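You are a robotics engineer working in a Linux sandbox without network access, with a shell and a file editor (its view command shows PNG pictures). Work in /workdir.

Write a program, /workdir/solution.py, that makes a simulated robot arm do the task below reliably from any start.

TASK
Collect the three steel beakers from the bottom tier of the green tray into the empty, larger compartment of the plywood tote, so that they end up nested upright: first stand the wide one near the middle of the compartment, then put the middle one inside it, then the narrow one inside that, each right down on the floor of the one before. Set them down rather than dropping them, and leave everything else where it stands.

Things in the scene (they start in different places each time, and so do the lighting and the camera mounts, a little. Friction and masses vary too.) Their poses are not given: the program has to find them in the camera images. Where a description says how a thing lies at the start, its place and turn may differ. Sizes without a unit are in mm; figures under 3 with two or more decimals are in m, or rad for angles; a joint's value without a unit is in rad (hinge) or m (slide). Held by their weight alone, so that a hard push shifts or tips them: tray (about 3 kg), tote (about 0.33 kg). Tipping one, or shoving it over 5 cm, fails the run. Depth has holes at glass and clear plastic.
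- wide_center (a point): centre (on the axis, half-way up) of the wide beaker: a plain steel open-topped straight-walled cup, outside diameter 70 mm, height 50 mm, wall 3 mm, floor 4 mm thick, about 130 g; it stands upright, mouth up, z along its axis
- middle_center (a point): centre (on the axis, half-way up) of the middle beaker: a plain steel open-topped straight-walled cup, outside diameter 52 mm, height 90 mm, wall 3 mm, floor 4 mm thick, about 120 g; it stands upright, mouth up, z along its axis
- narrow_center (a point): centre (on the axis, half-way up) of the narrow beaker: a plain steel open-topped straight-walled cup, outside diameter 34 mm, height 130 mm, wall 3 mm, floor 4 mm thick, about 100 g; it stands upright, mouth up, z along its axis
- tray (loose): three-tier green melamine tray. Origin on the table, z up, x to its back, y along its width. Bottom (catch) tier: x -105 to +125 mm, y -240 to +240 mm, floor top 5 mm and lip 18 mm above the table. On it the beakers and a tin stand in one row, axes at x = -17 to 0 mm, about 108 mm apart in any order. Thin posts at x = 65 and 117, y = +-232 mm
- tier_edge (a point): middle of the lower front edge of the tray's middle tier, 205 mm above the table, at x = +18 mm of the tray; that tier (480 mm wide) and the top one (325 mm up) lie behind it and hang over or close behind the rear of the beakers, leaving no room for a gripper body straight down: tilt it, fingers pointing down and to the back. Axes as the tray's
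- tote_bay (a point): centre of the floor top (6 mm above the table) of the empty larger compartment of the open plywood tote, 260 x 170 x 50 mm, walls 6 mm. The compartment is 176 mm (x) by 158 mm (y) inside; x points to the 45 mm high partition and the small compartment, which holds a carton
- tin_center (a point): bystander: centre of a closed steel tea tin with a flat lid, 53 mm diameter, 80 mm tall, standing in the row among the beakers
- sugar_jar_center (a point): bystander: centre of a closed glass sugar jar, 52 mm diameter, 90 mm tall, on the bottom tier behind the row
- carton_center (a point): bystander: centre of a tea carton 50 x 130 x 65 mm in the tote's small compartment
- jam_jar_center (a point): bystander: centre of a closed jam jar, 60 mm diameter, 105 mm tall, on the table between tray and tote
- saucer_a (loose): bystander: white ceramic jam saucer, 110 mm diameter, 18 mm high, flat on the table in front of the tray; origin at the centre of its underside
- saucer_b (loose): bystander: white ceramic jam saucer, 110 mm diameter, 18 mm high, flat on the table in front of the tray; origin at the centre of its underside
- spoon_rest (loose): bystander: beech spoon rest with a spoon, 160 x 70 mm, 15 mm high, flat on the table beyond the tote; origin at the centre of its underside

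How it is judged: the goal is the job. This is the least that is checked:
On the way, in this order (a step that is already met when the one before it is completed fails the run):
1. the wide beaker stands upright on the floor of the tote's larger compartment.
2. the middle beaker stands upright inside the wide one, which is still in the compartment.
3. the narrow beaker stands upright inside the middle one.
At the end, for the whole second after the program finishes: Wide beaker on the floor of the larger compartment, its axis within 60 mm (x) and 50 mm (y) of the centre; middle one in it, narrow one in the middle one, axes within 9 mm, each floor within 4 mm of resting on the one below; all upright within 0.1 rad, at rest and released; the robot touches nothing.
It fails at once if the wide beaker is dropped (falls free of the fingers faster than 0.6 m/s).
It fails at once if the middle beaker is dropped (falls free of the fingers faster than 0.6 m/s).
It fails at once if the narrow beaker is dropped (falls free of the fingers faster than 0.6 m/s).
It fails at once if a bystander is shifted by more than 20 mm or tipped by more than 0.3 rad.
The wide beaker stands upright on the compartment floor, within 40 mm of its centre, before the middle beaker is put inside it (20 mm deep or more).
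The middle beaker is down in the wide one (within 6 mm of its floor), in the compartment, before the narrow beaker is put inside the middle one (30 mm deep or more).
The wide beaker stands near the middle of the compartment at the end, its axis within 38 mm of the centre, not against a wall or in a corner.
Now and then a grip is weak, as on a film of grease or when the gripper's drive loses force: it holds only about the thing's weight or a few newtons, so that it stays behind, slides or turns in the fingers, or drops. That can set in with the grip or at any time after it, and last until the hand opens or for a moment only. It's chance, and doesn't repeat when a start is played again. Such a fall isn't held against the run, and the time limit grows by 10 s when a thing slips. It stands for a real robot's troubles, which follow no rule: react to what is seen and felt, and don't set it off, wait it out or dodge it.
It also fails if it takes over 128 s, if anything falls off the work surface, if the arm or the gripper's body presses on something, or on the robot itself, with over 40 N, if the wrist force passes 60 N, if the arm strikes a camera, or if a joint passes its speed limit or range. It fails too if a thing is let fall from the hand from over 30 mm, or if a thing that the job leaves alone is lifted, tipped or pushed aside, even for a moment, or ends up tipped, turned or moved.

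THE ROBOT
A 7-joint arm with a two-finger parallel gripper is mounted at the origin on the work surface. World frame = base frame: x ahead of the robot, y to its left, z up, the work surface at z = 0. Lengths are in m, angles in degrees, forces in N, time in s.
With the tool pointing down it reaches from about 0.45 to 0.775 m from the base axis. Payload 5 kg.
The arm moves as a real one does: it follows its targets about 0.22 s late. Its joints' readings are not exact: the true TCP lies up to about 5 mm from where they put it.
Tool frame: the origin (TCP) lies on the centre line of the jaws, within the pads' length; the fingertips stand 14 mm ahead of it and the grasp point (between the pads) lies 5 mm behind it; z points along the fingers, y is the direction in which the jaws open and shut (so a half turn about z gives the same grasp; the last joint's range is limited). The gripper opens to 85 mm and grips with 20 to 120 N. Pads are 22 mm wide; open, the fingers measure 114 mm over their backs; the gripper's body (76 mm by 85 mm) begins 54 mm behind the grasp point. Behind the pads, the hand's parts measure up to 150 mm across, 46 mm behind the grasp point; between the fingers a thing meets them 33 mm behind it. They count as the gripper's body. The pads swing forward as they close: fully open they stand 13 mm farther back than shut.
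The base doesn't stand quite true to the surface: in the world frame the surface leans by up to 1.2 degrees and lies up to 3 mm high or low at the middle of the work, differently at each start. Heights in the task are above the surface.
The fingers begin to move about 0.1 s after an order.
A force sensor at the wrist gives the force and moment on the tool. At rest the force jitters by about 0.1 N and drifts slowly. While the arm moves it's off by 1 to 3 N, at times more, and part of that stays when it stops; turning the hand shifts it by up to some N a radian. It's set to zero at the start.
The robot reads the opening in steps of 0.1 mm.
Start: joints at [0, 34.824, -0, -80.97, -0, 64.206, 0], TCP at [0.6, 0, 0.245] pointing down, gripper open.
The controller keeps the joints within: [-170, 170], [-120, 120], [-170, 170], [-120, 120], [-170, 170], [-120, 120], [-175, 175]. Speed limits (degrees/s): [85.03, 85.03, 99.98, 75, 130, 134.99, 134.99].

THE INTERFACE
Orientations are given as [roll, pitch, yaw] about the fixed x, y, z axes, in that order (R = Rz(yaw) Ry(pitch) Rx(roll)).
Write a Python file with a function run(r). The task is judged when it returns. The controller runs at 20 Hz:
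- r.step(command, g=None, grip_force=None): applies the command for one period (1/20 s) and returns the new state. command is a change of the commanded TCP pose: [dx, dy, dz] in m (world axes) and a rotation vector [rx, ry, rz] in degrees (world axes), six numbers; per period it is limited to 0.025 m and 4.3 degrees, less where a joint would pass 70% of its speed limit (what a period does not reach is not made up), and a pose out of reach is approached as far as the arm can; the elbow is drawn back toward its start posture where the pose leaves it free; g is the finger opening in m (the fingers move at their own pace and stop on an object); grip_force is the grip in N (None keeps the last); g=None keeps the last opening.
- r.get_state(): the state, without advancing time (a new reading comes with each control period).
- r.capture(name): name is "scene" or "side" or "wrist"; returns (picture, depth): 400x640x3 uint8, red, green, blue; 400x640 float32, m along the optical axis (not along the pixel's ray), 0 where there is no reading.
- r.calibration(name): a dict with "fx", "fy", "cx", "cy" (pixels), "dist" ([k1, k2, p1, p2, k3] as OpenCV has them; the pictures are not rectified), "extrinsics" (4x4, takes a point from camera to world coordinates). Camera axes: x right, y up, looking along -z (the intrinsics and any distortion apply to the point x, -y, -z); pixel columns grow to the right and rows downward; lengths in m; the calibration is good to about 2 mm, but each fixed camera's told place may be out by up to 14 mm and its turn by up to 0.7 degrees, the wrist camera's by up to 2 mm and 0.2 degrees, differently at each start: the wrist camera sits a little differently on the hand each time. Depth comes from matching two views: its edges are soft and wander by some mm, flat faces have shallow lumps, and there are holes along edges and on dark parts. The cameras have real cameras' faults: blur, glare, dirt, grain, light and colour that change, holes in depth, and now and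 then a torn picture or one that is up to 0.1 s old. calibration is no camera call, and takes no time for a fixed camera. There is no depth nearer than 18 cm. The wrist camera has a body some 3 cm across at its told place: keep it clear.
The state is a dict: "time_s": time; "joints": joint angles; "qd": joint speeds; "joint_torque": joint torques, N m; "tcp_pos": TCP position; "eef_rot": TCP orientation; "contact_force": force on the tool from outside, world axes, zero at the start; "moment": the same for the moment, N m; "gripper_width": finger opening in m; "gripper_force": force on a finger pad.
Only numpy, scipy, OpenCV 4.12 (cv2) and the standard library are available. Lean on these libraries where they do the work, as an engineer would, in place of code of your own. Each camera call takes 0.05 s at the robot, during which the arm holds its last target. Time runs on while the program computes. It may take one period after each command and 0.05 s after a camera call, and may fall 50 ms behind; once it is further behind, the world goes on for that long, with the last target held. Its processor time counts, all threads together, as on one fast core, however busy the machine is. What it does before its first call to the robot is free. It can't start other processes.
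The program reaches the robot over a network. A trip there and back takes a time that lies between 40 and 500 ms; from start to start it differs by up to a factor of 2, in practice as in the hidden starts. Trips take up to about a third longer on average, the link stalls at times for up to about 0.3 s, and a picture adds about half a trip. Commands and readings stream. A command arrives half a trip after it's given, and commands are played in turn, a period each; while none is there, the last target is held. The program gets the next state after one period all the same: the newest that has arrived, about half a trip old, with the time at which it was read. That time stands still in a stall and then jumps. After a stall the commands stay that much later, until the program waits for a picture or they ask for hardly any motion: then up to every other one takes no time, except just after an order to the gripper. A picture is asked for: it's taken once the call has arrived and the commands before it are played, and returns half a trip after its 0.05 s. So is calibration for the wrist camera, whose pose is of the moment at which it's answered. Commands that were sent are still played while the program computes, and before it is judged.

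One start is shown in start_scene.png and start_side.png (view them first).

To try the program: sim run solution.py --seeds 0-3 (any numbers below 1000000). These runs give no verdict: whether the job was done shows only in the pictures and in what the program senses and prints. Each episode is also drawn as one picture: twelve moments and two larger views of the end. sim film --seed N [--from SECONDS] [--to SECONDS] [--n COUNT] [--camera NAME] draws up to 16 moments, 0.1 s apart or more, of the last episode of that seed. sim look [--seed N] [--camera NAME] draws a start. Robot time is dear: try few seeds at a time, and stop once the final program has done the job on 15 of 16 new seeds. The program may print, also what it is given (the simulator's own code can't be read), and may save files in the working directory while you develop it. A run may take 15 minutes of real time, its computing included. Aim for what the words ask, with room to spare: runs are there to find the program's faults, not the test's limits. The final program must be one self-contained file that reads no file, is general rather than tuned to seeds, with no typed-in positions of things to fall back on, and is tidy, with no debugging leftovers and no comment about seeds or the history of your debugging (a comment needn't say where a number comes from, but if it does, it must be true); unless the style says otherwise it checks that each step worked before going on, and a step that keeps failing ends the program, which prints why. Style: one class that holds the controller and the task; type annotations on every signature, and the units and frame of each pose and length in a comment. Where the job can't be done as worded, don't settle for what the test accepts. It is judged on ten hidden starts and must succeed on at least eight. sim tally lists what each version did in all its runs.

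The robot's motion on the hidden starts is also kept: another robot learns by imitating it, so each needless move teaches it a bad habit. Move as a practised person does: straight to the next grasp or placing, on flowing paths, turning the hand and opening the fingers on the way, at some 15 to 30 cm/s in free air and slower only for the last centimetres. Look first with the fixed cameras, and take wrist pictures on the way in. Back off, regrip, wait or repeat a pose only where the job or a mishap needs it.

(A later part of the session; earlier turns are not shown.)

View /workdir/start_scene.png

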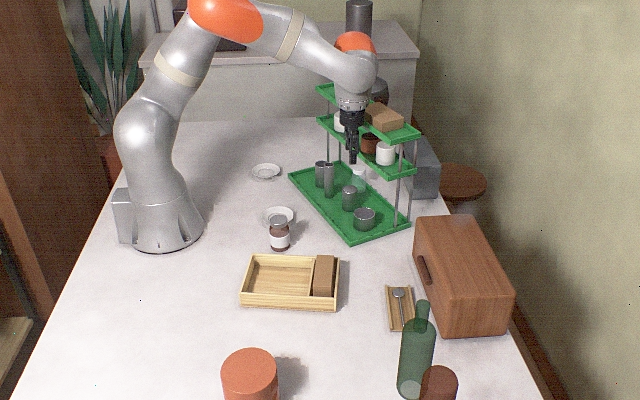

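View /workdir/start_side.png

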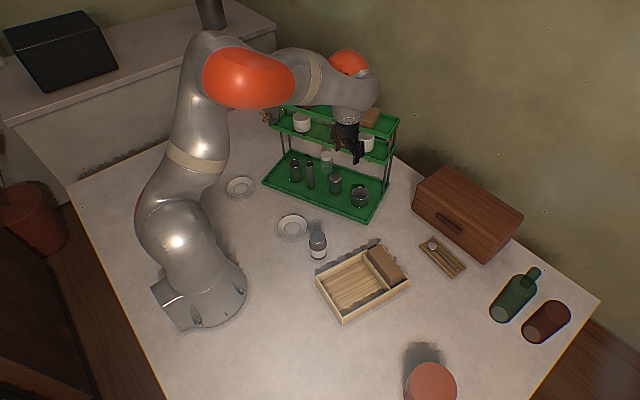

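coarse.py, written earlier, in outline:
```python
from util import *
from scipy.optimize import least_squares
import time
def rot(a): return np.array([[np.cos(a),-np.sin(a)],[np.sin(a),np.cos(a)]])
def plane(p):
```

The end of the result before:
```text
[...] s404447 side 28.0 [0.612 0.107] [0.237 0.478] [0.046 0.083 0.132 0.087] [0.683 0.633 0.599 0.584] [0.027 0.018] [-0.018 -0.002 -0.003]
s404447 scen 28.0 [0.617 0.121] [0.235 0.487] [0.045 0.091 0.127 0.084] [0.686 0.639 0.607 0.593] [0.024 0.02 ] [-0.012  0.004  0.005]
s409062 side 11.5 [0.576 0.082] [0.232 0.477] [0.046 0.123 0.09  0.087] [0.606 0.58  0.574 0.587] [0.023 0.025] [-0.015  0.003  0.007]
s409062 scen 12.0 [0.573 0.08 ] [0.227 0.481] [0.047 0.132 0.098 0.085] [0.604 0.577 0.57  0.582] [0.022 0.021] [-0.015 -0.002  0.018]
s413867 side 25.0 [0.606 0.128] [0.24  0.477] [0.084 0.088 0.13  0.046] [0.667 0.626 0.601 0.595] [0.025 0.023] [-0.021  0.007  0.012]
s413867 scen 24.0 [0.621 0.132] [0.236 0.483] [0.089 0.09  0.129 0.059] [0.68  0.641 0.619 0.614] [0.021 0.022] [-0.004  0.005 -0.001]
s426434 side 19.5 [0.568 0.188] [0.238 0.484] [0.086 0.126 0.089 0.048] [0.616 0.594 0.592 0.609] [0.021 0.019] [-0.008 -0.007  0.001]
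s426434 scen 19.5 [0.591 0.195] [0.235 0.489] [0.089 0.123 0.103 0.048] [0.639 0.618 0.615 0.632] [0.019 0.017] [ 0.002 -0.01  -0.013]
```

```bash
cd /workdir; python3 -c "
from coarse import *
for f in sorted(glob.glob('data/s*.pkl')):
    d=pickle.load(open(f,'rb')); print(f,d['s']['tcp_pos'],d['s']['eef_rot'],d['s']['contact_force'],d['s']['time_s'])
rows=[]
for k in ['409062','398573']:
    d=pickle.load(open(f'data/s{k}.pkl','rb'))
    rows.append(np.hstack([cv2.resize(d['scene'][0][0][60:260,220:460,::-1],None,fx=3,fy=3,interpolation=cv2.INTER_CUBIC),cv2.resize(d['side'][0][0][60:260,220:460,::-1],None,fx=3,fy=3,interpolation=cv2.INTER_CUBIC)]))
cv2.imwrite('a.png',np.vstack(rows))
"
```

View /workdir/a.png

```text
data/s364269.pkl [0.6   0.    0.245] [180.      0.001   0.   ] [-0.018  0.039  0.139] 1.9833
data/s366761.pkl [ 0.6   -0.     0.245] [180.   0.   0.] [ 0.044 -0.145 -0.052] 1.9833
data/s372815.pkl [ 0.6   -0.     0.245] [-180.    0.   -0.] [-0.041  0.078  0.006] 1.15
data/s377213.pkl [0.6   0.    0.245] [-180.    0.    0.] [ 0.037  0.086 -0.089] 2.0417
data/s379725.pkl [0.6   0.    0.245] [-180.    0.   -0.] [0. 0. 0.] 0.0
data/s381888.pkl [0.6   0.    0.245] [-180.    0.   -0.] [0. 0. 0.] 0.0
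data/s388473.pkl [0.6   0.    0.245] [180.   0.  -0.] [ 0.182 -0.122 -0.016] 1.4583
data/s392040.pkl [ 0.6   -0.     0.245] [180.      0.001   0.   ] [-0.046 -0.218  0.01 ] 1.7667
data/s394663.pkl [0.6   0.    0.245] [180.      0.001   0.   ] [0. 0. 0.] 0.0
data/s397955.pkl [ 0.6   -0.     0.245] [-180.    0.   -0.] [-0.056  0.009 -0.04 ] 1.6167
data/s398573.pkl [ 0.6   -0.     0.245] [-180.    0.   -0.] [ 0.042 -0.026 -0.016] 1.475
data/s399936.pkl [0.6   0.    0.245] [180.   0.  -0.] [-0.111  0.027  0.065] 1.95
data/s404447.pkl [0.6   0.    0.245] [-180.       0.001    0.   ] [0. 0. 0.] 0.0
data/s409062.pkl [0.6   0.    0.245] [-180.    0.    0.] [ 0.041 -0.076 -0.097] 1.375
data/s413867.pkl [ 0.6   -0.     0.245] [180.   0.   0.] [-0.046  0.069 -0.044] 1.7667
data/s426434.pkl [0.6   0.    0.245] [180.   0.   0.] [ 0.037 -0.033  0.047] 2.0667
```

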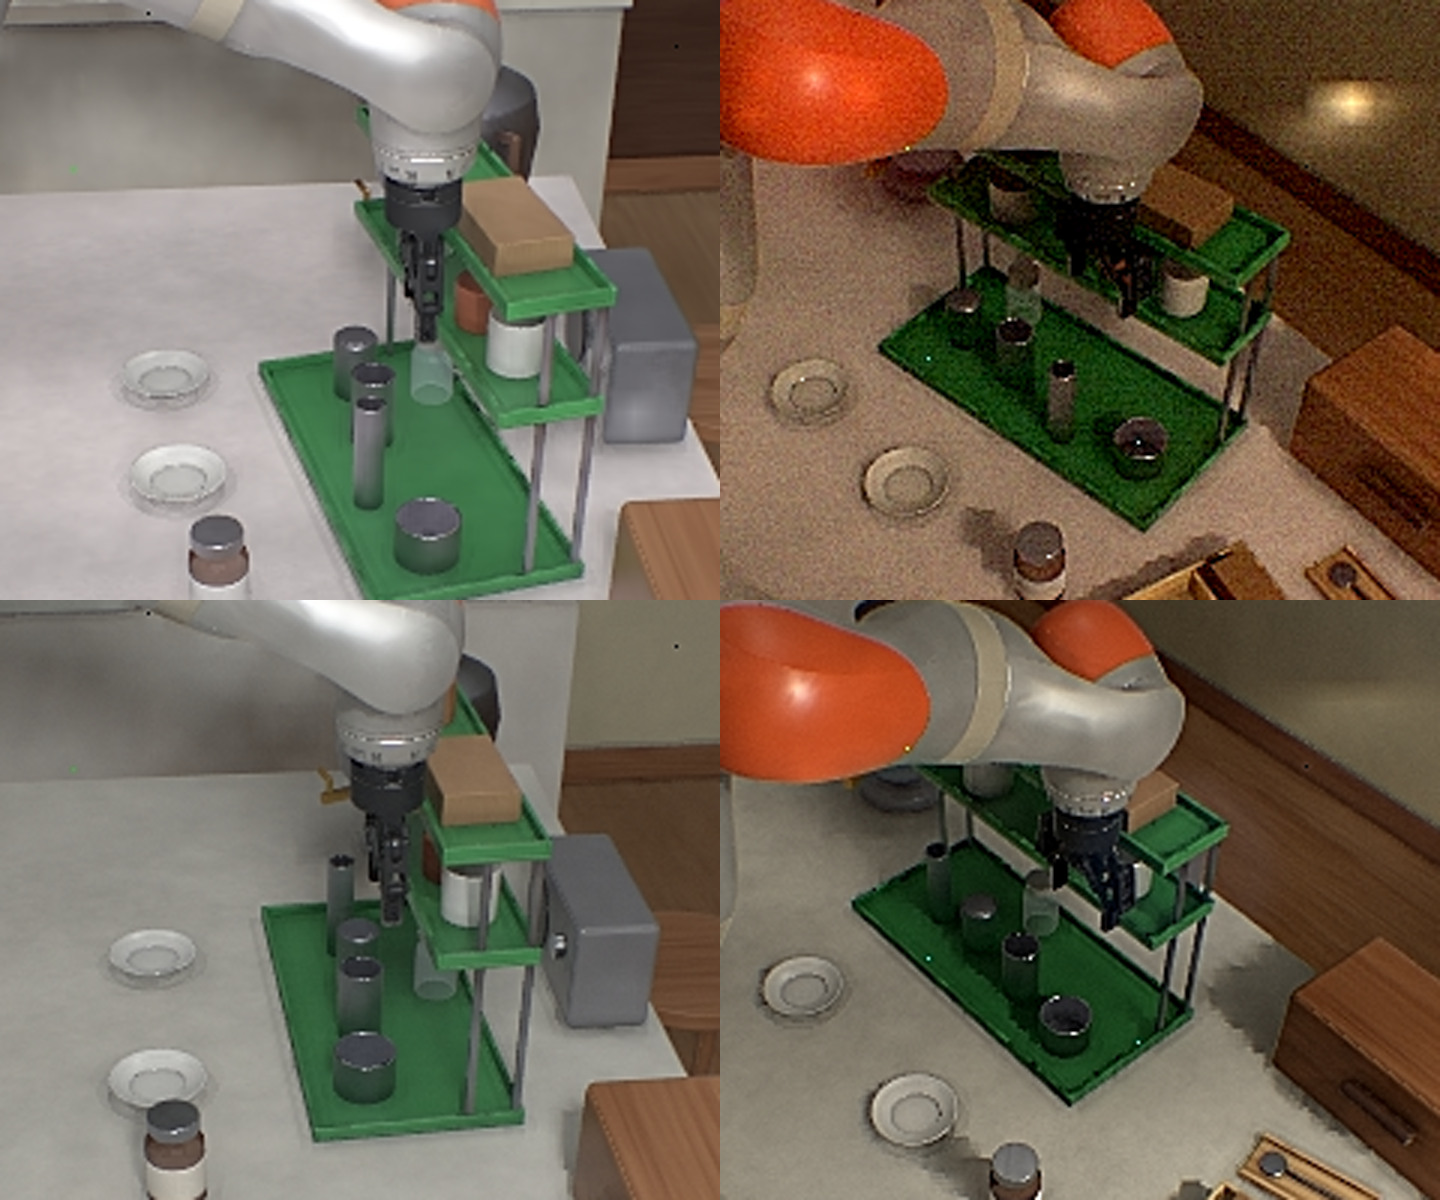

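```bash
cd /workdir; cat > solution.py <<'E'
"""Nest three steel beakers from the tiered tray in the tote's larger compartment.

Units: m, rad, N and s, unless a comment says otherwise.
Frames:
  world   the robot's base frame.
  table   the world frame leaned and lifted so that the work surface is z = 0.
  hand    the tool's axes, with the origin at the grasp point of the shut jaws.
A stance is [x, y, z, heading, tilt] in the table frame: the grasp point, the
direction the fingers lean toward, and their angle from straight down.
A footprint is [x, y, yaw] in the table frame.
"""
from itertools import permutations
from typing import Any, Callable, Optional

import cv2
import numpy as np
from scipy.interpolate import BSpline
from scipy.ndimage import gaussian_filter1d
from scipy.optimize import least_squares
from scipy.spatial.transform import Rotation

Array = np.ndarray
cv2.setNumThreads(1)

# The things in the row: outside radius and height, m.
BEAKERS = ("wide", "middle", "narrow")
RADIUS = {"wide": 0.035, "middle": 0.026, "narrow": 0.017, "tin": 0.0265}
HEIGHT = {"wide": 0.050, "middle": 0.090, "narrow": 0.130, "tin": 0.080}
WALL, FLOOR = 0.003, 0.004                  # a beaker's thicknesses, m
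TRAY_FLOOR, TOTE_FLOOR = 0.005, 0.006       # floor tops above the table, m
SLOTS = np.array([[-0.008, y] for y in (-0.162, -0.054, 0.054, 0.162)])  # m, tray frame

# Solid parts as [x0, x1, y0, y1, z0, z1], m, in the frame of the tray and of the tote's bay.
TRAY_BOXES = np.array([[-0.105, -0.100, -0.24, 0.24, 0.0, 0.018],
                       [-0.105, 0.125, -0.24, -0.235, 0.0, 0.018],
                       [-0.105, 0.125, 0.235, 0.24, 0.0, 0.018],
                       [0.018, 0.125, -0.24, 0.24, 0.205, 0.345],
                       [0.058, 0.125, -0.24, 0.24, 0.0, 0.345]])
TOTE_BOXES = np.array([[-0.094, -0.088, -0.085, 0.085, 0.0, 0.050],
                       [-0.094, 0.166, -0.085, -0.079, 0.0, 0.050],
                       [-0.094, 0.166, 0.079, 0.085, 0.0, 0.050],
                       [0.088, 0.166, -0.085, 0.085, 0.0, 0.071]])

PERIOD = 0.05                               # control period, s
GRASP_BEHIND_TCP = 0.005                    # m, along the tool's z
SHOULDER = np.array([0.0, 0.0, 0.36])       # m, world frame
WRIST = np.array([0.0, 0.0, -0.2805])       # m, hand frame
SPAN = (0.425, 0.79)                        # shoulder-to-wrist distances the elbow allows with ease, m
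FULL_OPEN = 0.085                           # m
TILT = np.radians(35.0)                     # keeps the wrist camera in front of the upper tiers
GRASP_DEPTH = 0.016                         # grasp point below a beaker's rim, m
GRIP_FORCE = 40.0                           # N
VIEW_DISTANCE = 0.095                       # stand-off that brings a rim into depth range, m
HOVER = 0.030                               # height of a beaker over its goal's rim before it goes in, m
SPEED, ACCELERATION = 0.27, 0.55            # m/s and m/s^2 in free air
TURN_LENGTH = 0.33                          # m of travel that take as long as a turn of 1 rad
METRIC = np.array([1.0, 1.0, 1.0, TURN_LENGTH, TURN_LENGTH])
UP = np.array([0.0, 0.0, 1.0, 0.0, 0.0])    # unit change of a stance, straight up


class BeakerNester:
    """Finds the beakers, and picks and nests them one by one."""

    def __init__(self, robot: Any) -> None:
        self.robot = robot
        self.state = robot.get_state()
        self.commanded = self.measured()    # commanded hand pose: 4x4, hand to world, m
        self.opening = FULL_OPEN            # commanded jaw opening, m
        self.table = np.eye(4)              # 4x4, table to world, m
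        self.cameras = {name: robot.calibration(name) for name in ("side", "scene", "wrist")}
        self.rays = {name: self.pixel_rays(cal) for name, cal in self.cameras.items()}
        # 4x4, wrist camera to hand, m
        self.mount = np.linalg.inv(self.commanded) @ np.asarray(self.cameras["wrist"]["extrinsics"])
        self.tray = np.zeros(3)             # footprint of the tray
        self.bay = np.zeros(3)              # footprint of the tote's larger compartment
        self.base: dict[str, Array] = {}    # centre of each cylinder's underside: m, table frame
        self.others = np.zeros((0, 4))      # other tall things: [x, y, radius, top], m, table frame

    # ------------------------------------------------------------------ geometry

    @staticmethod
    def turn(yaw: float) -> Array:
        """2x2 rotation by yaw (rad)."""
        return np.array([[np.cos(yaw), -np.sin(yaw)], [np.sin(yaw), np.cos(yaw)]])

    def within(self, footprint: Array, points: Array) -> Array:
        """x and y (m) in a footprint's own frame of points given in the table frame."""
        return (points[..., :2] - footprint[:2]) @ self.turn(footprint[2])

    @staticmethod
    def axes(stances: Array) -> Array:
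        """Rotations (..., 3, 3), hand to table, of stances (..., 5)."""
        ch, sh = np.cos(stances[..., 3]), np.sin(stances[..., 3])
        ct, st = np.cos(stances[..., 4]), np.sin(stances[..., 4])
        rows = [ch * ct, sh, ch * st, sh * ct, -ch, sh * st, st, 0 * st, -ct]
        return np.stack(rows, -1).reshape(stances.shape[:-1] + (3, 3))

    def pose_of(self, stance: Array) -> Array:
        """4x4, hand to world (m), of a stance."""
        pose = np.eye(4)
        pose[:3, :3], pose[:3, 3] = self.axes(stance), stance[:3]
        return self.table @ pose

    def stance_of(self, pose: Array) -> Array:
        """The stance nearest to a 4x4 pose, hand to world (m)."""
        local = np.linalg.inv(self.table) @ pose
        return np.r_[local[:3, 3], np.arctan2(local[0, 1], -local[1, 1]), np.arctan2(local[2, 0], -local[2, 2])]

    def measured(self) -> Array:
        """4x4, hand to world (m), from the newest reading."""
        pose = np.eye(4)
        pose[:3, :3] = Rotation.from_euler("xyz", self.state["eef_rot"], degrees=True).as_matrix()
        pose[:3, 3] = self.state["tcp_pos"] - GRASP_BEHIND_TCP * pose[:3, 2]
        return pose

    # ---------------------------------------------------------------- perception

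    @staticmethod
    def pixel_rays(cal: dict) -> Array:
        """Each pixel's point at a depth of 1 m, camera frame."""
        matrix = np.array([[cal["fx"], 0, cal["cx"]], [0, cal["fy"], cal["cy"]], [0, 0, 1]])
        pixels = np.stack(np.meshgrid(np.arange(640.0), np.arange(400.0)), -1)
        flat = cv2.undistortPoints(pixels.reshape(-1, 1, 2), matrix, np.asarray(cal["dist"], float))
        flat = flat.reshape(400, 640, 2)
        return np.dstack([flat[..., 0], -flat[..., 1], -np.ones((400, 640))]).astype(np.float32)

    def cloud(self, camera: str, depth: Array, pose: Array) -> Array:
        """The points (m) of a depth picture, in the frame that pose (4x4) takes the camera to."""
        seen = depth > 0
        return (self.rays[camera][seen] * depth[seen][:, None]) @ pose[:3, :3].T + pose[:3, 3]

    @staticmethod
    def is_green(colours: Array) -> Array:
        """Which of the RGB colours are the tray's."""
        red, green, blue = colours.astype(np.float32).T
        return (green > 1.35 * red) & (green > 1.25 * blue) & (green > 12)

    @staticmethod
    def fit_surface(points: Array) -> Array:
        """4x4 (m) from a frame on the work surface to the nearly level frame of the points."""
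        points = points[::5]
        reach = np.hypot(points[:, 0], points[:, 1])
        points = points[(abs(points[:, 2]) < 0.07) & (reach > 0.2) & (reach < 0.85) & (points[:, 0] > 0.1)]
        if len(points) < 300:
            raise RuntimeError("the work surface is not in view")
        design = np.c_[points[:, :2], np.ones(len(points))]
        plane = np.array([0.0, 0.0, np.percentile(points[:, 2], 35)])
        for band in (0.025, 0.012, 0.007, 0.004, 0.003, 0.002, 0.002):
            near = abs(points[:, 2] - design @ plane) < band
            plane = np.linalg.lstsq(design[near], points[near, 2], rcond=None)[0]
        frame = np.eye(4)
        frame[:3, :3] = Rotation.from_rotvec([plane[1], -plane[0], 0.0]).as_matrix()
        frame[2, 3] = plane[2]
        return frame

    @staticmethod
    def clusters(points: Array, cell: float) -> list[Array]:
        """Points (m, table frame) grouped by touching cells of a plan grid, the widest group first."""
        points = points[abs(points[:, :2]).max(1) < 1.0]
        cells = ((points[:, :2] + 1.0) / cell).astype(int)
        grid = np.zeros((int(2 / cell) + 1,) * 2, np.uint8)
        grid[cells[:, 0], cells[:, 1]] = 1
        _, labels, stats, _ = cv2.connectedComponentsWithStats(grid)
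        areas, owner = stats[1:, cv2.CC_STAT_AREA], labels[cells[:, 0], cells[:, 1]] - 1
        return [points[owner == k] for k in np.argsort(-areas) if areas[k] >= 4]

    def find_tray(self, green: Array) -> Optional[Array]:
        """Footprint of the tray from its green points (m, table frame)."""
        groups = self.clusters(green[abs(green[:, 2] - 0.01) < 0.015], 0.008)
        if not groups:
            return None
        floor = groups[0][::len(groups[0]) // 2500 + 1]
        best, least = None, np.inf
        for yaw in np.arctan2(*floor.mean(0)[1::-1]) + np.radians(np.arange(-44.0, 44.0, 0.5)):
            local = floor[:, :2] @ self.turn(yaw)
            low, high = np.percentile(local, [0.7, 99.3], axis=0)
            extent = 2 * (local[:, 0].mean() - low[0]) + high[1] - low[1]
            if extent < least and abs(high[1] - low[1] - 0.48) < 0.025:
                best, least = np.r_[self.turn(yaw) @ [low[0] + 0.105, (low[1] + high[1]) / 2], yaw], extent
        return best

    def fit_bay(self, points: Array, guess: Array) -> tuple[Array, float]:
        """Footprint of the bay fitted to its walls' tops (m, table frame), and the share of them seen."""
        half = np.array([0.091, 0.082])     # centre lines of the walls, m, bay frame
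        tops = points[abs(points[:, 2] - 0.044) < 0.011]

        def off_wall(footprint: Array, subset: Array) -> Array:
            return (abs(self.within(footprint, subset)) - half).max(1)

        for band in (0.025, 0.008):
            near = tops[abs(off_wall(guess, tops)) < band]
            if len(near) < 30:
                return guess, 0.0
            guess = least_squares(off_wall, guess, args=(near,), loss="cauchy", f_scale=0.003, max_nfev=25).x
        local = self.within(guess, near[abs(off_wall(guess, near)) < 0.006])
        return guess, len(np.unique(np.arctan2(local[:, 1], local[:, 0]) // (np.pi / 20))) / 40

    def find_bay(self, points: Array) -> Optional[Array]:
        """Footprint of the tote's larger compartment in a whole view (m, table frame)."""
        best, most = None, 0.6
        for group in self.clusters(points[abs(points[:, 2] - 0.055) < 0.025], 0.012)[:8]:
            centre, size, angle = cv2.minAreaRect(group[:, :2].astype(np.float32))
            if not (0.20 < max(size) < 0.38 and 0.14 < min(size) < 0.32):
                continue
            for yaw in np.radians(angle + np.arange(-180, 180, 90)):
                bay, share = self.fit_bay(group, np.r_[centre - 0.03 * self.turn(yaw)[:, 0], yaw])
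                local = self.within(bay, group)
                carton = (abs(local - [0.127, 0.0]) < [0.02, 0.055]).all(1) & (group[:, 2] > 0.06)
                inside = (abs(local) < 0.055).all(1)
                if share > most and carton.sum() > 15 + inside.sum():
                    best, most = bay, share
        return best

    def survey(self) -> None:
        """Lay out the scene from the fixed cameras, to within a centimetre or two."""
        trays, bays, tops, others = [], [], [], []
        for shot, camera in enumerate(("side", "scene") * 3):
            if shot >= 2 and trays and bays:
                break
            picture, depth = self.robot.capture(camera)
            points = self.cloud(camera, depth, np.asarray(self.cameras[camera]["extrinsics"]))
            surface = self.fit_surface(points)
            points = (points - surface[:3, 3]) @ surface[:3, :3]
            green = self.is_green(cv2.blur(picture, (3, 3))[depth > 0])
            tray, bay = self.find_tray(points[green]), self.find_bay(points)
            tall = points[(points[:, 2] > 0.03) & (points[:, 2] < 0.17)]
            if bay is not None:
                bays.append(bay)
            if tray is not None:
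                trays.append(tray)
                local = self.within(tray, tall)
                columns = [tall[(abs(local - slot) < 0.04).all(1), 2] for slot in SLOTS]
                tops.append([np.percentile(z, 95) if len(z) > 10 else np.nan for z in columns])
            if tray is not None and bay is not None:
                others += self.find_others(tall, tray, bay)
        if not trays or not bays:
            raise RuntimeError("the fixed cameras do not show the " + ("tote" if trays else "tray"))
        self.tray, self.bay = (np.r_[np.mean(found, 0)[:2], np.angle(np.exp(1j * np.array(found)[:, 2]).sum())]
                               for found in (trays, bays))
        self.others = np.reshape(others, (-1, 4))
        misfit = {order: np.nansum(np.minimum(abs(np.array(tops) - [HEIGHT[n] for n in order]), 0.04))
                  for order in permutations(HEIGHT)}
        for name, slot in zip(min(misfit, key=misfit.get), SLOTS):
            self.base[name] = np.r_[self.tray[:2] + self.turn(self.tray[2]) @ slot, TRAY_FLOOR]

    def find_others(self, tall: Array, tray: Array, bay: Array) -> list[Array]:
        """Cylinders [x, y, radius, top] (m, table frame) round the small things beside tray and tote."""
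        reach = np.hypot(tall[:, 0], tall[:, 1])
        apart = ((abs(self.within(tray, tall) - [0.1, 0.0]) > [0.2, 0.3]).any(1)
                 & (abs(self.within(bay, tall) - [0.036, 0.0]) > [0.145, 0.1]).any(1)
                 & (tall[:, 2] > 0.08) & (reach > 0.22) & (reach < 0.8))
        found = []
        for group in self.clusters(tall[apart], 0.01):
            centre = np.median(group[:, :2], axis=0)
            radius = np.percentile(np.linalg.norm(group[:, :2] - centre, axis=1), 90)
            if len(group) > 30 and radius < 0.08:
                found.append(np.r_[centre, radius + 0.01, np.percentile(group[:, 2], 95)])
        return found

    def look(self) -> tuple[Array, Array]:
        """Wrist picture with the arm at rest, and its points (m, table frame)."""
        self.settle()
        picture, depth = self.robot.capture("wrist")
        self.state = self.robot.get_state()
        points = self.cloud("wrist", depth, self.measured() @ self.mount)
        bare = ((abs(self.within(self.tray, points) - [0.01, 0.0]) > [0.135, 0.26]).any(1)
                & (abs(self.within(self.bay, points) - [0.036, 0.0]) > [0.15, 0.105]).any(1))
        self.table = self.fit_surface(points[bare])
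        return picture, (points - self.table[:3, 3]) @ self.table[:3, :3]

    def find_upright(self, points: Array, name: str, guess: Array, search: float) -> Optional[Array]:
        """Base (m, table frame) of an upright cylinder within search (m) of the guessed base, by its rim."""
        radius, top, cell = RADIUS[name] - WALL / 2, guess[2] + HEIGHT[name], 0.002
        half = int((search + radius) / cell) + 8
        rim = points[(abs(points[:, 2] - top + 0.003) < 0.007)]
        rim = rim[(abs(rim[:, :2] - guess[:2]) < half * cell).all(1)]
        cells = np.rint((rim[:, :2] - guess[:2]) / cell).astype(int) + half
        grid = np.zeros((2 * half + 1,) * 2, np.float32)
        grid[cells[:, 0], cells[:, 1]] = 1
        ticks = np.arange(-int(radius / cell) - 3, int(radius / cell) + 4) * cell
        ring = np.exp(-((np.hypot(*np.meshgrid(ticks, ticks)) - radius) / 0.0025) ** 2)
        votes = cv2.filter2D(grid, -1, ring.astype(np.float32), borderType=cv2.BORDER_CONSTANT)
        centre = guess[:2] + (np.array(np.unravel_index(votes.argmax(), votes.shape)) - half) * cell

        def off_ring(xy: Array, subset: Array) -> Array:
            return np.linalg.norm(subset[:, :2] - xy, axis=1) - radius

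        rim = rim[abs(off_ring(centre, rim)) < 0.006]
        if len(rim) < 20:
            return None
        centre = least_squares(off_ring, centre, args=(rim,), loss="soft_l1", f_scale=0.0015).x
        return np.r_[centre, guess[2]]

    # ------------------------------------------------------------------ planning

    def spheres(self, opening: float, held: Optional[tuple[str, Array]] = None) -> Array:
        """Spheres [x, y, z, radius] (m, hand frame) that stand for the hand and a held beaker.

        held is the beaker's name and its pose (4x4, beaker's base to hand, m).
        """
        pad, knuckle = opening / 2 + 0.003, 0.034 + 0.27 * opening
        parts = [[*self.mount[:3, 3], 0.019], [0, 0, -0.088, 0.043], [0, 0, -0.135, 0.045],
                 [0, 0, -0.19, 0.055], [*WRIST, 0.085]]
        for side in (-1, 1):
            parts += [[0, side * pad, 0.005, 0.012], [0, side * pad, -0.018, 0.013],
                      [0, side * knuckle, -0.046, 0.018], [0, side * 0.048, -0.075, 0.02],
                      [side * 0.025, 0, -0.066, 0.014]]
        if held is not None:
            name, pose = held
            ring = np.arange(8) * np.pi / 4
            for z in np.linspace(0, HEIGHT[name], 3):
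                wall = np.c_[RADIUS[name] * np.cos(ring), RADIUS[name] * np.sin(ring), np.full(8, z)]
                parts += list(np.c_[wall @ pose[:3, :3].T + pose[:3, 3], np.zeros(8)])
        return np.array(parts)

    def clearance(self, stances: Array, spheres: Array, ignore: tuple[str, ...]) -> Array:
        """Distance (m) from each sphere to the nearest obstacle, (..., spheres), at stances (..., 5)."""
        centres = self.axes(stances) @ spheres[:, :3].T + stances[..., :3, None]
        x, y, z = centres[..., 0, :], centres[..., 1, :], centres[..., 2, :]
        nearest = z.copy()
        cylinders = [[*base[:2], RADIUS[name], base[2] + HEIGHT[name]]
                     for name, base in self.base.items() if name not in ignore]
        for cx, cy, radius, top in cylinders + list(self.others):
            nearest = np.minimum(nearest, self.outside([np.sqrt((x - cx) ** 2 + (y - cy) ** 2) - radius, z - top]))
        for (cx, cy, yaw), boxes in ((self.tray, TRAY_BOXES), (self.bay, TOTE_BOXES)):
            cos, sin = np.cos(yaw), np.sin(yaw)
            local = (cos * (x - cx) + sin * (y - cy), cos * (y - cy) - sin * (x - cx), z)
            for box in boxes:
                gaps = [np.maximum(low - u, u - high) for u, (low, high) in zip(local, box.reshape(3, 2))]
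                nearest = np.minimum(nearest, self.outside(gaps))
        return nearest - spheres[:, 3]

    @staticmethod
    def outside(gaps: list[Array]) -> Array:
        """Signed distance (m) to a solid, from the gaps (m) to it along perpendicular directions."""
        stacked = np.stack(gaps)
        return np.sqrt((np.maximum(stacked, 0) ** 2).sum(0)) + np.minimum(stacked.max(0), 0)

    def strain(self, stances: Array) -> Array:
        """How far (m) stances put the wrist outside the span the elbow allows."""
        wrist = (stances[..., :3] + self.axes(stances) @ WRIST) @ self.table[:3, :3].T + self.table[:3, 3]
        span = np.linalg.norm(wrist - SHOULDER, axis=-1)
        return abs(span - np.clip(span, *SPAN))

    @staticmethod
    def minimise(residuals: Callable[[Array], Array], start: Array, rounds: int) -> Array:
        """Least squares for a function that takes a batch of parameter rows."""
        def jacobian(x: Array) -> Array:
            values = residuals(np.vstack([x, x + 1e-5 * np.eye(len(x))]))
            return (values[1:] - values[0]).T / 1e-5

        def single(x: Array) -> Array:
            return residuals(x[None])[0]

        return least_squares(single, start, jacobian, x_scale=0.05, max_nfev=rounds, ftol=3e-3).x

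    def ease(self, wish: Array, stiffness: list[float], spheres: Array, margin: float,
             ignore: tuple[str, ...]) -> Array:
        """The stance near a wished one that is in easy reach and margin (m) from obstacles."""
        def residuals(stances: Array) -> Array:
            lack = np.maximum(margin - self.clearance(stances, spheres, ignore), 0)
            return np.c_[(stances - wish) * stiffness, lack, 3 * self.strain(stances)]

        return self.minimise(residuals, wish, 25)

    def route(self, first: list[Array], last: list[Array], spheres: Array, margin: float,
              ignore: tuple[str, ...]) -> Array:
        """A smooth path of stances, led off by the first and in by the last, margin (m) from obstacles."""
        free = 3
        count = len(first) + free + len(last)
        spline = BSpline(np.r_[0, 0, 0, np.linspace(0, 1, count - 2), 1, 1, 1], np.eye(count), 3)
        basis = spline(np.linspace(0.06, 0.94, 26))
        guess = np.linspace(first[-1], last[0], free + 2)[1:-1]

        def controls(rows: Array) -> Array:
            ends = [np.broadcast_to(end, (len(rows), len(end), 5)) for end in (first, last)]
            return np.concatenate([ends[0], rows.reshape(-1, free, 5) / METRIC, ends[1]], axis=1)

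        # Close to its ends a path cannot be much clearer than the ends themselves.
        samples = basis @ np.vstack([first, guess, last])
        wanted = np.full((len(samples), len(spheres)), margin)
        for end in (first[0], last[-1]):
            away = np.linalg.norm(samples[:, :3] - end[:3], axis=1)
            wanted = np.minimum(wanted, self.clearance(end, spheres, ignore) + 0.2 * away[:, None])

        def residuals(rows: Array) -> Array:
            polygon = controls(rows)
            stances = basis @ polygon
            lack = np.maximum(wanted - self.clearance(stances, spheres, ignore), 0)
            weighted = polygon * [1, 1, 1, 0.2, 0.6]
            parts = [0.10 * np.diff(weighted, axis=1), 0.10 * np.diff(weighted, 2, axis=1),
                     (lack ** 4).sum(-1) ** 0.25, 3 * self.strain(stances)]
            return np.hstack([part.reshape(len(rows), -1) for part in parts])

        arcs = np.array([(guess + rise * UP) * METRIC for rise in np.arange(0, 0.16, 0.03)]).reshape(-1, 5 * free)
        best = self.minimise(residuals, arcs[(residuals(arcs) ** 2).sum(1).argmin()], 20)
        return spline(np.linspace(0, 1, 200)) @ controls(best[None])[0]

    # -------------------------------------------------------------------- motion

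    def command(self, pose: Array) -> None:
        """One control period toward a pose (4x4, hand to world, m)."""
        spin = Rotation.from_matrix(pose[:3, :3] @ self.commanded[:3, :3].T).as_rotvec(degrees=True)
        self.state = self.robot.step(np.r_[pose[:3, 3] - self.commanded[:3, 3], spin], self.opening, GRIP_FORCE)
        self.commanded = pose

    def settle(self) -> None:
        """Hold the target until the arm has caught up with it."""
        for _ in range(30):
            if np.linalg.norm(self.measured()[:3, 3] - self.commanded[:3, 3]) < 0.002:
                return
            self.command(self.commanded)

    @staticmethod
    def timed(path: Array, leave: float, arrive: float) -> Array:
        """A path of stances resampled to one a period; leave and arrive cap the speed (m/s) at its ends."""
        along = np.r_[0, np.cumsum(np.linalg.norm(np.diff(path * METRIC, axis=0), axis=1) + 1e-9)]
        bend = np.gradient(np.gradient(path * METRIC, along, axis=0), along, axis=0)
        speed = np.minimum(SPEED, np.sqrt(1.5 * ACCELERATION / (np.linalg.norm(bend, axis=1) + 1e-6)))
        speed = np.minimum(speed, np.minimum(leave + 4 * along, arrive + 3 * (along[-1] - along)))
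        speed[[0, -1]] = 0
        speed = np.sqrt((speed ** 2 + 2 * ACCELERATION * abs(along - along[:, None])).min(1))
        times = np.r_[0, np.cumsum(2 * np.diff(along) / (speed[1:] + speed[:-1]))]
        ticks = np.arange(-PERIOD, times[-1] + 2 * PERIOD, PERIOD)
        progress = np.r_[gaussian_filter1d(np.interp(ticks, times, along), 1.0, mode="nearest")[1:-1], along[-1]]
        return np.column_stack([np.interp(progress, along, column) for column in path.T])

    def follow(self, path: Array, leave: float = SPEED, arrive: float = SPEED,
               stop: Optional[Callable[[], bool]] = None) -> bool:
        """Run along a path of stances; False if stop() cut it short."""
        # What the start is off the path, after the table frame was measured anew, fades out on the way.
        start = self.pose_of(path[0])
        spin = Rotation.from_matrix(self.commanded[:3, :3] @ start[:3, :3].T).as_rotvec()
        for tick, stance in enumerate(self.timed(path, leave, arrive)):
            pose = self.pose_of(stance)
            pose[:3, :3] = Rotation.from_rotvec(spin * max(0.0, 0.9 - 0.1 * tick)).as_matrix() @ pose[:3, :3]
            self.command(pose)
            if stop is not None and stop():
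                return False
        return True

    def here(self) -> Array:
        """The commanded stance."""
        return self.stance_of(self.commanded)

    def backed_off(self, stance: Array, distance: float) -> Array:
        """A stance drawn back by distance (m) along the wrist camera's line of sight."""
        return stance + np.r_[distance * self.axes(stance) @ self.mount[:3, 2], 0, 0]

    @staticmethod
    def curve(controls: list[Array]) -> Array:
        """The Bezier path of stances with these control stances."""
        order = len(controls)
        return BSpline(np.repeat([0.0, 1.0], order), np.array(controls), order - 1)(np.linspace(0, 1, 100))

    # ---------------------------------------------------------------------- task

    def grasp_stance(self, name: str, opening: float) -> Array:
        wish = np.r_[self.base[name] + [0, 0, HEIGHT[name] - GRASP_DEPTH], self.tray[2], TILT]
        return np.r_[wish[:3], self.ease(wish, [30, 30, 30, 0.008, 0.05], self.spheres(opening), 0.018, (name,))[3:]]

    def nest_all(self) -> None:
        self.survey()
        print(self.tray, self.bay, self.base, self.others)
        for k, name in enumerate(BEAKERS):
            opening = min(FULL_OPEN, 2 * RADIUS[name] + 0.026)
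            hand = self.spheres(opening)
            grasp = self.grasp_stance(name, opening)
            view = self.ease(self.backed_off(grasp, VIEW_DISTANCE), [0.3, 1, 3, 0.03, 0.05], hand, 0.035, (name,))
            here = self.here()
            first = [here] if k else [here, here + np.r_[-0.04 * self.turn(self.tray[2])[:, 0], 0, 0, 0.15]]
            self.opening = opening
            self.follow(self.route(first, [view], hand, 0.04, ()))
            _, points = self.look()
            old = self.base[name]
            self.base[name] = self.find_upright(points, name, old, 0.04)
            print(name, old, self.base[name], self.table[2])
            if k == 0:
                shift = self.base[name] - old
                for n in ("middle", "narrow", "tin"):
                    self.base[n] = self.base[n] + shift
                hs = {}
                for n in ("middle", "tin"):
                    q = points[(np.linalg.norm(points[:, :2] - self.base[n][:2], axis=1) < 0.045) & (points[:, 2] < .11) & (points[:, 2] > .07)]
                    hs[n] = np.percentile(q[:, 2], 90)
                print(hs)
                if hs["tin"] > hs["middle"]:
                    self.base["tin"], self.base["middle"] = self.base["middle"], self.base["tin"]
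            grasp = self.grasp_stance(name, opening)
            print('grasp', grasp, self.clearance(grasp, hand, (name,)).min())
            self.follow(self.curve([self.here(), self.backed_off(grasp, 0.06), self.backed_off(grasp, 0.04), grasp]), arrive=0.04)
            self.settle()
            self.opening = 0.0
            for _ in range(20):
                self.command(self.commanded)
            pose = np.eye(4)
            pose[:3, 3] = self.base[name]
            held = np.linalg.inv(self.pose_of(grasp)) @ self.table @ pose
            goal = np.r_[self.bay[:2], TOTE_FLOOR] if k == 0 else self.base[BEAKERS[k - 1]] + [0, 0, FLOOR]
            loaded = self.spheres(2 * RADIUS[name], (name, held))
            down = np.r_[goal + [0, 0, HEIGHT[name] - GRASP_DEPTH], grasp[3:]]
            down[3] = self.ease(down, [30, 30, 30, 0.008, 30], hand, 0.018, BEAKERS)[3]
            hover = down + UP * (HOVER + (HEIGHT[BEAKERS[k - 1]] - FLOOR if k else 0.044))
            down[3] = hover[3] = self.ease(hover, [30, 30, 30, 0.008, 30], hand, 0.018, BEAKERS)[3]
            self.follow(self.route([grasp, self.backed_off(grasp, 0.04)], [hover + 0.02 * UP, hover], loaded, 0.035, (name,)), leave=0.05)
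            _, points = self.look()
            if k == 0:
                self.bay, share = self.fit_bay(points, self.bay)
                print('bay', self.bay, share)
                down[:2] = hover[:2] = goal[:2] = self.bay[:2]
            rest = self.state["contact_force"][2]
            self.follow(self.curve([self.here(), hover, hover - 0.02 * UP, down + 0.003 * UP]), arrive=0.02)
            for _ in range(40):
                self.command(self.pose_of(self.here() - 0.0003 * UP))
                if self.state["contact_force"][2] - rest > 4:
                    break
            print('touch', self.stance_of(self.measured()) - down)
            self.opening = opening
            for _ in range(12):
                self.command(self.commanded)
            self.base[name] = goal
            view = self.ease(self.backed_off(down, VIEW_DISTANCE), [0.3, 0.3, 3, 0.03, 0.05], hand, 0.03, BEAKERS)
            self.follow(self.curve([self.here(), down + 0.05 * UP, view]), leave=0.06)
            _, points = self.look()
            self.base[name] = self.find_upright(points, name, goal, 0.02)
            print('placed', self.base[name] - goal)


def run(r: Any) -> None:
    try:
        BeakerNester(r).nest_all()
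    except RuntimeError as error:
        print("stopped:", error)
E
cat > mkdev.sh <<'E'
#!/bin/bash
# solution + recorder -> dev.py
cat solution.py rec.py > dev.py
E
chmod +x mkdev.sh
cat > rec.py <<'E'

import pickle, traceback
np.set_printoptions(precision=4,suppress=True,linewidth=200)
class Rec:
    def __init__(s,r): s.r=r; s.log=[]; s.pics=[]; s.cal={}
    def step(s,c,g=None,f=None):
        st=s.r.step(c,g,f); s.log.append((np.array(c),g,st)); return st
    def get_state(s): return s.r.get_state()
    def calibration(s,n): s.cal[n]=s.r.calibration(n); return s.cal[n]
    def capture(s,n):
        a=s.r.get_state(); p=s.r.capture(n); s.pics.append((n,p,a,s.r.get_state(),len(s.log))); return p
_run=run
def run(r):
    R=Rec(r); s0=r.get_state()
    try: _run(R)
    except Exception: print(traceback.format_exc())
    finally:
        k=int(abs(R.cal['scene']['extrinsics'][0][3])*1e6); print('key',k)
        pickle.dump(dict(log=R.log,pics=R.pics,cal=R.cal,s0=s0),open(f'/workdir/data/r{k}.pkl','wb'))
E
cat > off.py <<'E'
from coarse import *
import solution as S
class Fake:
    def __init__(s,d): s.d=d; s.n=0
    def get_state(s): return s.d['s']
    def calibration(s,n): return s.d[n][1]
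    def capture(s,n): s.n+=1; return s.d[n][0]
if __name__=='__main__':
  for f in sorted(glob.glob('data/s*.pkl')):
    F=Fake(pickle.load(open(f,'rb'))); t=time.process_time(); b=S.BeakerNester(F)
    fb=b.find_bay; L=[]
    b.find_bay=lambda p:(L.append(fb(p)),L[-1])[1]
    b.survey()
    print(f[5:12],F.n,round(time.process_time()-t,2),b.tray,*L,list(b.base),len(b.others))
    for k,name in enumerate(S.BEAKERS):
        op=min(.085,2*S.RADIUS[name]+.026); hand=b.spheres(op); g=b.grasp_stance(name,op)
        view=b.ease(b.backed_off(g,.095),[0.3,1,3,.03,.05],hand,.035,(name,))
        pose=np.eye(4);pose[:3,3]=b.base[name];held=np.linalg.inv(b.pose_of(g))@pose; ld=b.spheres(2*S.RADIUS[name],(name,held))
        h=np.r_[b.bay[:2],[.12,.16,.244][k],g[3:]]; h[3]=b.ease(h,[30,30,30,.008,30],hand,.018,S.BEAKERS)[3]
        t=time.process_time(); p=b.route([g,b.backed_off(g,.04)],[h+.02*S.UP,h],ld,.035,(name,)); t=time.process_time()-t
        c=b.clearance(p,ld,(name,))
        print('   ',name[:4],np.degrees([g[3]-b.tray[2],g[4],view[4],h[3],p[:,3].max(),p[:,4].min()]).round(),np.array([b.clearance(g,hand,(name,)).min(),b.clearance(view,hand,(name,)).min(),c[:,:15].min(),c[20:,15:].min()]),'strain',np.array([b.strain(g),b.strain(view),b.strain(p).max()]),'zmax %.3f T %.1f cpu %.2f'%(p[:,2].max(),len(b.timed(p,.05,.3))/20,t))
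        b.base[name]=np.r_[b.bay[:2],.006+.004*k]
E
OMP_NUM_THREADS=1 OPENBLAS_NUM_THREADS=1 python3 off.py
```

```text
s364269 2 0.36 [0.613 0.143 0.038] [ 0.428 -0.328 -0.085] [ 0.437 -0.335 -0.088] ['narrow', 'middle', 'wide', 'tin'] 7
    wide [ 0. 38. 38.  2. 18. 32.] [0.014 0.04  0.018 0.034] strain [0. 0. 0.] zmax 0.207 T 3.3 cpu 0.09
    midd [ 0. 35. 35.  2. 10. 28.] [0.022 0.05  0.022 0.03 ] strain [0. 0. 0.] zmax 0.227 T 2.7 cpu 0.08
    narr [ 0. 35. 35.  2.  3. 34.] [0.022 0.042 0.022 0.03 ] strain [0. 0. 0.] zmax 0.261 T 2.2 cpu 0.08
s366761 2 0.31 [0.649 0.139 0.31 ] [ 0.471 -0.364 -0.054] [ 0.451 -0.375 -0.051] ['tin', 'middle', 'wide', 'narrow'] 6
    wide [-5. 35. 35. 13. 18. 31.] [0.018 0.036 0.021 0.034] strain [0.    0.    0.001] zmax 0.191 T 3.1 cpu 0.05
    midd [ 0. 35. 35. 18. 18. 35.] [0.022 0.053 0.022 0.03 ] strain [0. 0. 0.] zmax 0.177 T 2.6 cpu 0.02
    narr [ 0. 35. 35. 18. 21. 34.] [0.022 0.042 0.022 0.03 ] strain [0. 0. 0.] zmax 0.258 T 3.3 cpu 0.04
s372815 2 0.33 [0.652 0.144 0.289] [ 0.494 -0.225 -0.199] [ 0.511 -0.239 -0.216] ['wide', 'tin', 'middle', 'narrow'] 5
    wide [ 5. 35. 35. 22. 22. 35.] [0.018 0.049 0.021 0.034] strain [0. 0. 0.] zmax 0.143 T 1.9 cpu 0.04
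    midd [ 0. 35. 35. 17. 20. 34.] [0.022 0.05  0.022 0.025] strain [0.    0.    0.001] zmax 0.208 T 2.5 cpu 0.03
    narr [ 0. 35. 35. 17. 17. 34.] [0.022 0.042 0.022 0.03 ] strain [0. 0. 0.] zmax 0.280 T 2.9 cpu 0.04
s377213 2 0.36 [ 0.68   0.107 -0.21 ] [ 0.459 -0.446 -0.25 ] [ 0.469 -0.452 -0.263] ['middle', 'tin', 'wide', 'narrow'] 5
    wide [ -5.  35.  35. -17. -17.  34.] [0.018 0.035 0.021 0.025] strain [0. 0. 0.] zmax 0.200 T 3.5 cpu 0.04
    midd [  0.  35.  35. -12. -12.  35.] [0.022 0.053 0.022 0.03 ] strain [0. 0. 0.] zmax 0.177 T 2.4 cpu 0.01
    narr [  0.  35.  35. -12. -12.  35.] [0.018 0.042 0.018 0.03 ] strain [0. 0. 0.] zmax 0.272 T 3.6 cpu 0.03
s379725 2 0.34 [0.609 0.2   0.198] [ 0.412 -0.399  0.185] [ 0.414 -0.392  0.211] ['middle', 'tin', 'wide', 'narrow'] 5
    wide [-5. 35. 35.  6. 12. 30.] [0.018 0.036 0.021 0.024] strain [0. 0. 0.] zmax 0.254 T 3.6 cpu 0.06
    midd [ 0. 35. 35. 11. 12. 35.] [0.022 0.053 0.022 0.03 ] strain [0. 0. 0.] zmax 0.191 T 2.6 cpu 0.03
    narr [ 0. 35. 35. 11. 18. 32.] [0.022 0.042 0.022 0.03 ] strain [0. 0. 0.] zmax 0.286 T 3.8 cpu 0.05
s381888 2 0.28 [0.633 0.17  0.259] [ 0.45  -0.31  -0.101] None ['narrow', 'middle', 'wide', 'tin'] 3
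    wide [ 0. 38. 38. 15. 26. 34.] [0.014 0.04  0.018 0.035] strain [0. 0. 0.] zmax 0.208 T 3.2 cpu 0.06
    midd [ 0. 35. 35. 15. 15. 34.] [0.022 0.05  0.022 0.03 ] strain [0. 0. 0.] zmax 0.233 T 2.6 cpu 0.04
    narr [ 0. 35. 35. 15. 15. 35.] [0.022 0.042 0.022 0.03 ] strain [0. 0. 0.] zmax 0.257 T 2.2 cpu 0.01
s388473 2 0.3 [ 0.621  0.108 -0.109] [ 0.406 -0.359  0.108] [ 0.408 -0.345  0.117] ['wide', 'tin', 'narrow', 'middle'] 6
    wide [ 5. 35. 32. -1.  4. 34.] [0.018 0.038 0.021 0.033] strain [0. 0. 0.] zmax 0.146 T 2.1 cpu 0.06
    midd [ 0. 35. 35. -2.  7. 31.] [0.022 0.05  0.022 0.019] strain [0.    0.    0.001] zmax 0.314 T 3.8 cpu 0.03
    narr [ 0. 35. 35. -6. -4. 32.] [0.022 0.042 0.022 0.019] strain [0. 0. 0.] zmax 0.303 T 3.0 cpu 0.07
s392040 2 0.43 [0.642 0.097 0.279] [ 0.338 -0.403  0.18 ] [ 0.345 -0.41   0.174] ['narrow', 'tin', 'wide', 'middle'] 6
    wide [-0. 38. 38. 16. 31. 34.] [0.014 0.04  0.018 0.03 ] strain [0. 0. 0.] zmax 0.204 T 3.4 cpu 0.07
    midd [ 0. 35. 35. 16. 25. 32.] [0.022 0.053 0.022 0.03 ] strain [0. 0. 0.] zmax 0.206 T 3.5 cpu 0.05
    narr [ 0. 35. 35. 16. 16. 35.] [0.022 0.042 0.022 0.03 ] strain [0. 0. 0.] zmax 0.257 T 2.6 cpu 0.01
s394663 2 0.27 [0.596 0.132 0.151] [ 0.441 -0.333 -0.037] None ['wide', 'middle', 'tin', 'narrow'] 2
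    wide [ 5. 35. 35. 14. 14. 35.] [0.018 0.043 0.021 0.034] strain [0. 0. 0.] zmax 0.143 T 2.1 cpu 0.04
    midd [ 0. 35. 33.  9. 12. 34.] [0.022 0.043 0.022 0.03 ] strain [0. 0. 0.] zmax 0.178 T 2.5 cpu 0.06
    narr [ 0. 35. 35.  9. 12. 31.] [0.022 0.042 0.022 0.021] strain [0. 0. 0.] zmax 0.306 T 3.4 cpu 0.05
s397955 2 0.31 [0.617 0.068 0.398] [ 0.415 -0.369 -0.234] [ 0.418 -0.375 -0.231] ['middle', 'tin', 'wide', 'narrow'] 7
    wide [-5. 35. 32. 17. 25. 31.] [0.018 0.036 0.021 0.03 ] strain [0. 0. 0.] zmax 0.195 T 3.0 cpu 0.05
    midd [ 0. 35. 35. 23. 23. 35.] [0.022 0.053 0.022 0.03 ] strain [0. 0. 0.] zmax 0.179 T 2.2 cpu 0.03
    narr [ 0. 35. 31. 23. 26. 30.] [0.022 0.037 0.022 0.03 ] strain [0.    0.    0.004] zmax 0.256 T 3.1 cpu 0.03
s398573 2 0.31 [0.612 0.179 0.052] [ 0.414 -0.391  0.162] [ 0.429 -0.403  0.173] ['wide', 'middle', 'tin', 'narrow'] 6
    wide [ 5. 35. 35.  8. 10. 34.] [0.018 0.043 0.021 0.029] strain [0. 0. 0.] zmax 0.142 T 2.5 cpu 0.06
    midd [ 0. 35. 35.  3.  7. 33.] [0.022 0.053 0.022 0.03 ] strain [0. 0. 0.] zmax 0.181 T 2.9 cpu 0.08
    narr [ 0. 35. 35.  3.  8. 31.] [0.022 0.042 0.022 0.021] strain [0.    0.    0.001] zmax 0.315 T 3.8 cpu 0.04
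s399936 2 0.3 [0.673 0.127 0.151] [ 0.449 -0.332  0.017] [ 0.453 -0.334  0.04 ] ['wide', 'middle', 'narrow', 'tin'] 5
    wide [ 5. 35. 35. 13. 13. 35.] [0.018 0.043 0.021 0.034] strain [0. 0. 0.] zmax 0.143 T 2.2 cpu 0.03
    midd [ 0. 35. 35.  9.  9. 35.] [0.022 0.05  0.022 0.03 ] strain [0. 0. 0.] zmax 0.180 T 2.5 cpu 0.03
    narr [ 0. 35. 35.  9. 10. 35.] [0.022 0.042 0.022 0.03 ] strain [0. 0. 0.] zmax 0.258 T 2.9 cpu 0.03
s404447 2 0.32 [0.617 0.114 0.484] [ 0.451 -0.402  0.054] [ 0.466 -0.392  0.06 ] ['wide', 'middle', 'narrow', 'tin'] 5
    wide [ 5. 35. 35. 33. 33. 35.] [0.018 0.043 0.021 0.034] strain [0. 0. 0.] zmax 0.142 T 2.4 cpu 0.03
    midd [ 0. 35. 35. 28. 28. 35.] [0.022 0.05  0.022 0.03 ] strain [0. 0. 0.] zmax 0.177 T 2.6 cpu 0.01
    narr [ 0. 35. 35. 28. 30. 35.] [0.022 0.042 0.022 0.03 ] strain [0. 0. 0.] zmax 0.257 T 2.9 cpu 0.04
s409062 2 0.24 [0.577 0.081 0.202] [ 0.412 -0.336 -0.156] [ 0.406 -0.334 -0.138] ['wide', 'narrow', 'middle', 'tin'] 6
    wide [ 0. 35. 35. 12. 13. 35.] [0.02  0.04  0.023 0.035] strain [0. 0. 0.] zmax 0.143 T 2.0 cpu 0.04
    midd [-7. 33. 28.  4.  4. 22.] [0.018 0.033 0.018 0.03 ] strain [0.    0.    0.006] zmax 0.242 T 3.0 cpu 0.05
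    narr [ 2. 35. 31. 13. 21. 32.] [0.021 0.035 0.021 0.03 ] strain [0.    0.    0.004] zmax 0.256 T 2.4 cpu 0.03
s413867 2 0.31 [0.616 0.131 0.425] [ 0.372 -0.252  0.166] None ['tin', 'middle', 'narrow', 'wide'] 3
    wide [ 0. 35. 33. 37. 52. 28.] [0.02  0.038 0.023 0.032] strain [0.    0.    0.001] zmax 0.218 T 3.4 cpu 0.04
    midd [ 0. 35. 35. 36. 37. 35.] [0.022 0.05  0.022 0.03 ] strain [0. 0. 0.] zmax 0.186 T 2.4 cpu 0.03
    narr [ 0. 35. 35. 31. 36. 34.] [0.022 0.042 0.022 0.03 ] strain [0. 0. 0.] zmax 0.264 T 2.6 cpu 0.06
s426434 2 0.29 [0.582 0.191 0.348] [ 0.453 -0.347 -0.008] [ 0.486 -0.34  -0.014] ['tin', 'narrow', 'middle', 'wide'] 5
    wide [-5. 35. 35. 15. 25. 28.] [0.018 0.043 0.021 0.024] strain [0. 0. 0.] zmax 0.258 T 3.8 cpu 0.05
    midd [ 0. 35. 33. 20. 27. 27.] [0.022 0.046 0.022 0.03 ] strain [0. 0. 0.] zmax 0.229 T 3.2 cpu 0.06
    narr [ 0. 35. 35. 20. 25. 33.] [0.022 0.042 0.022 0.027] strain [0. 0. 0.] zmax 0.258 T 2.6 cpu 0.05
```

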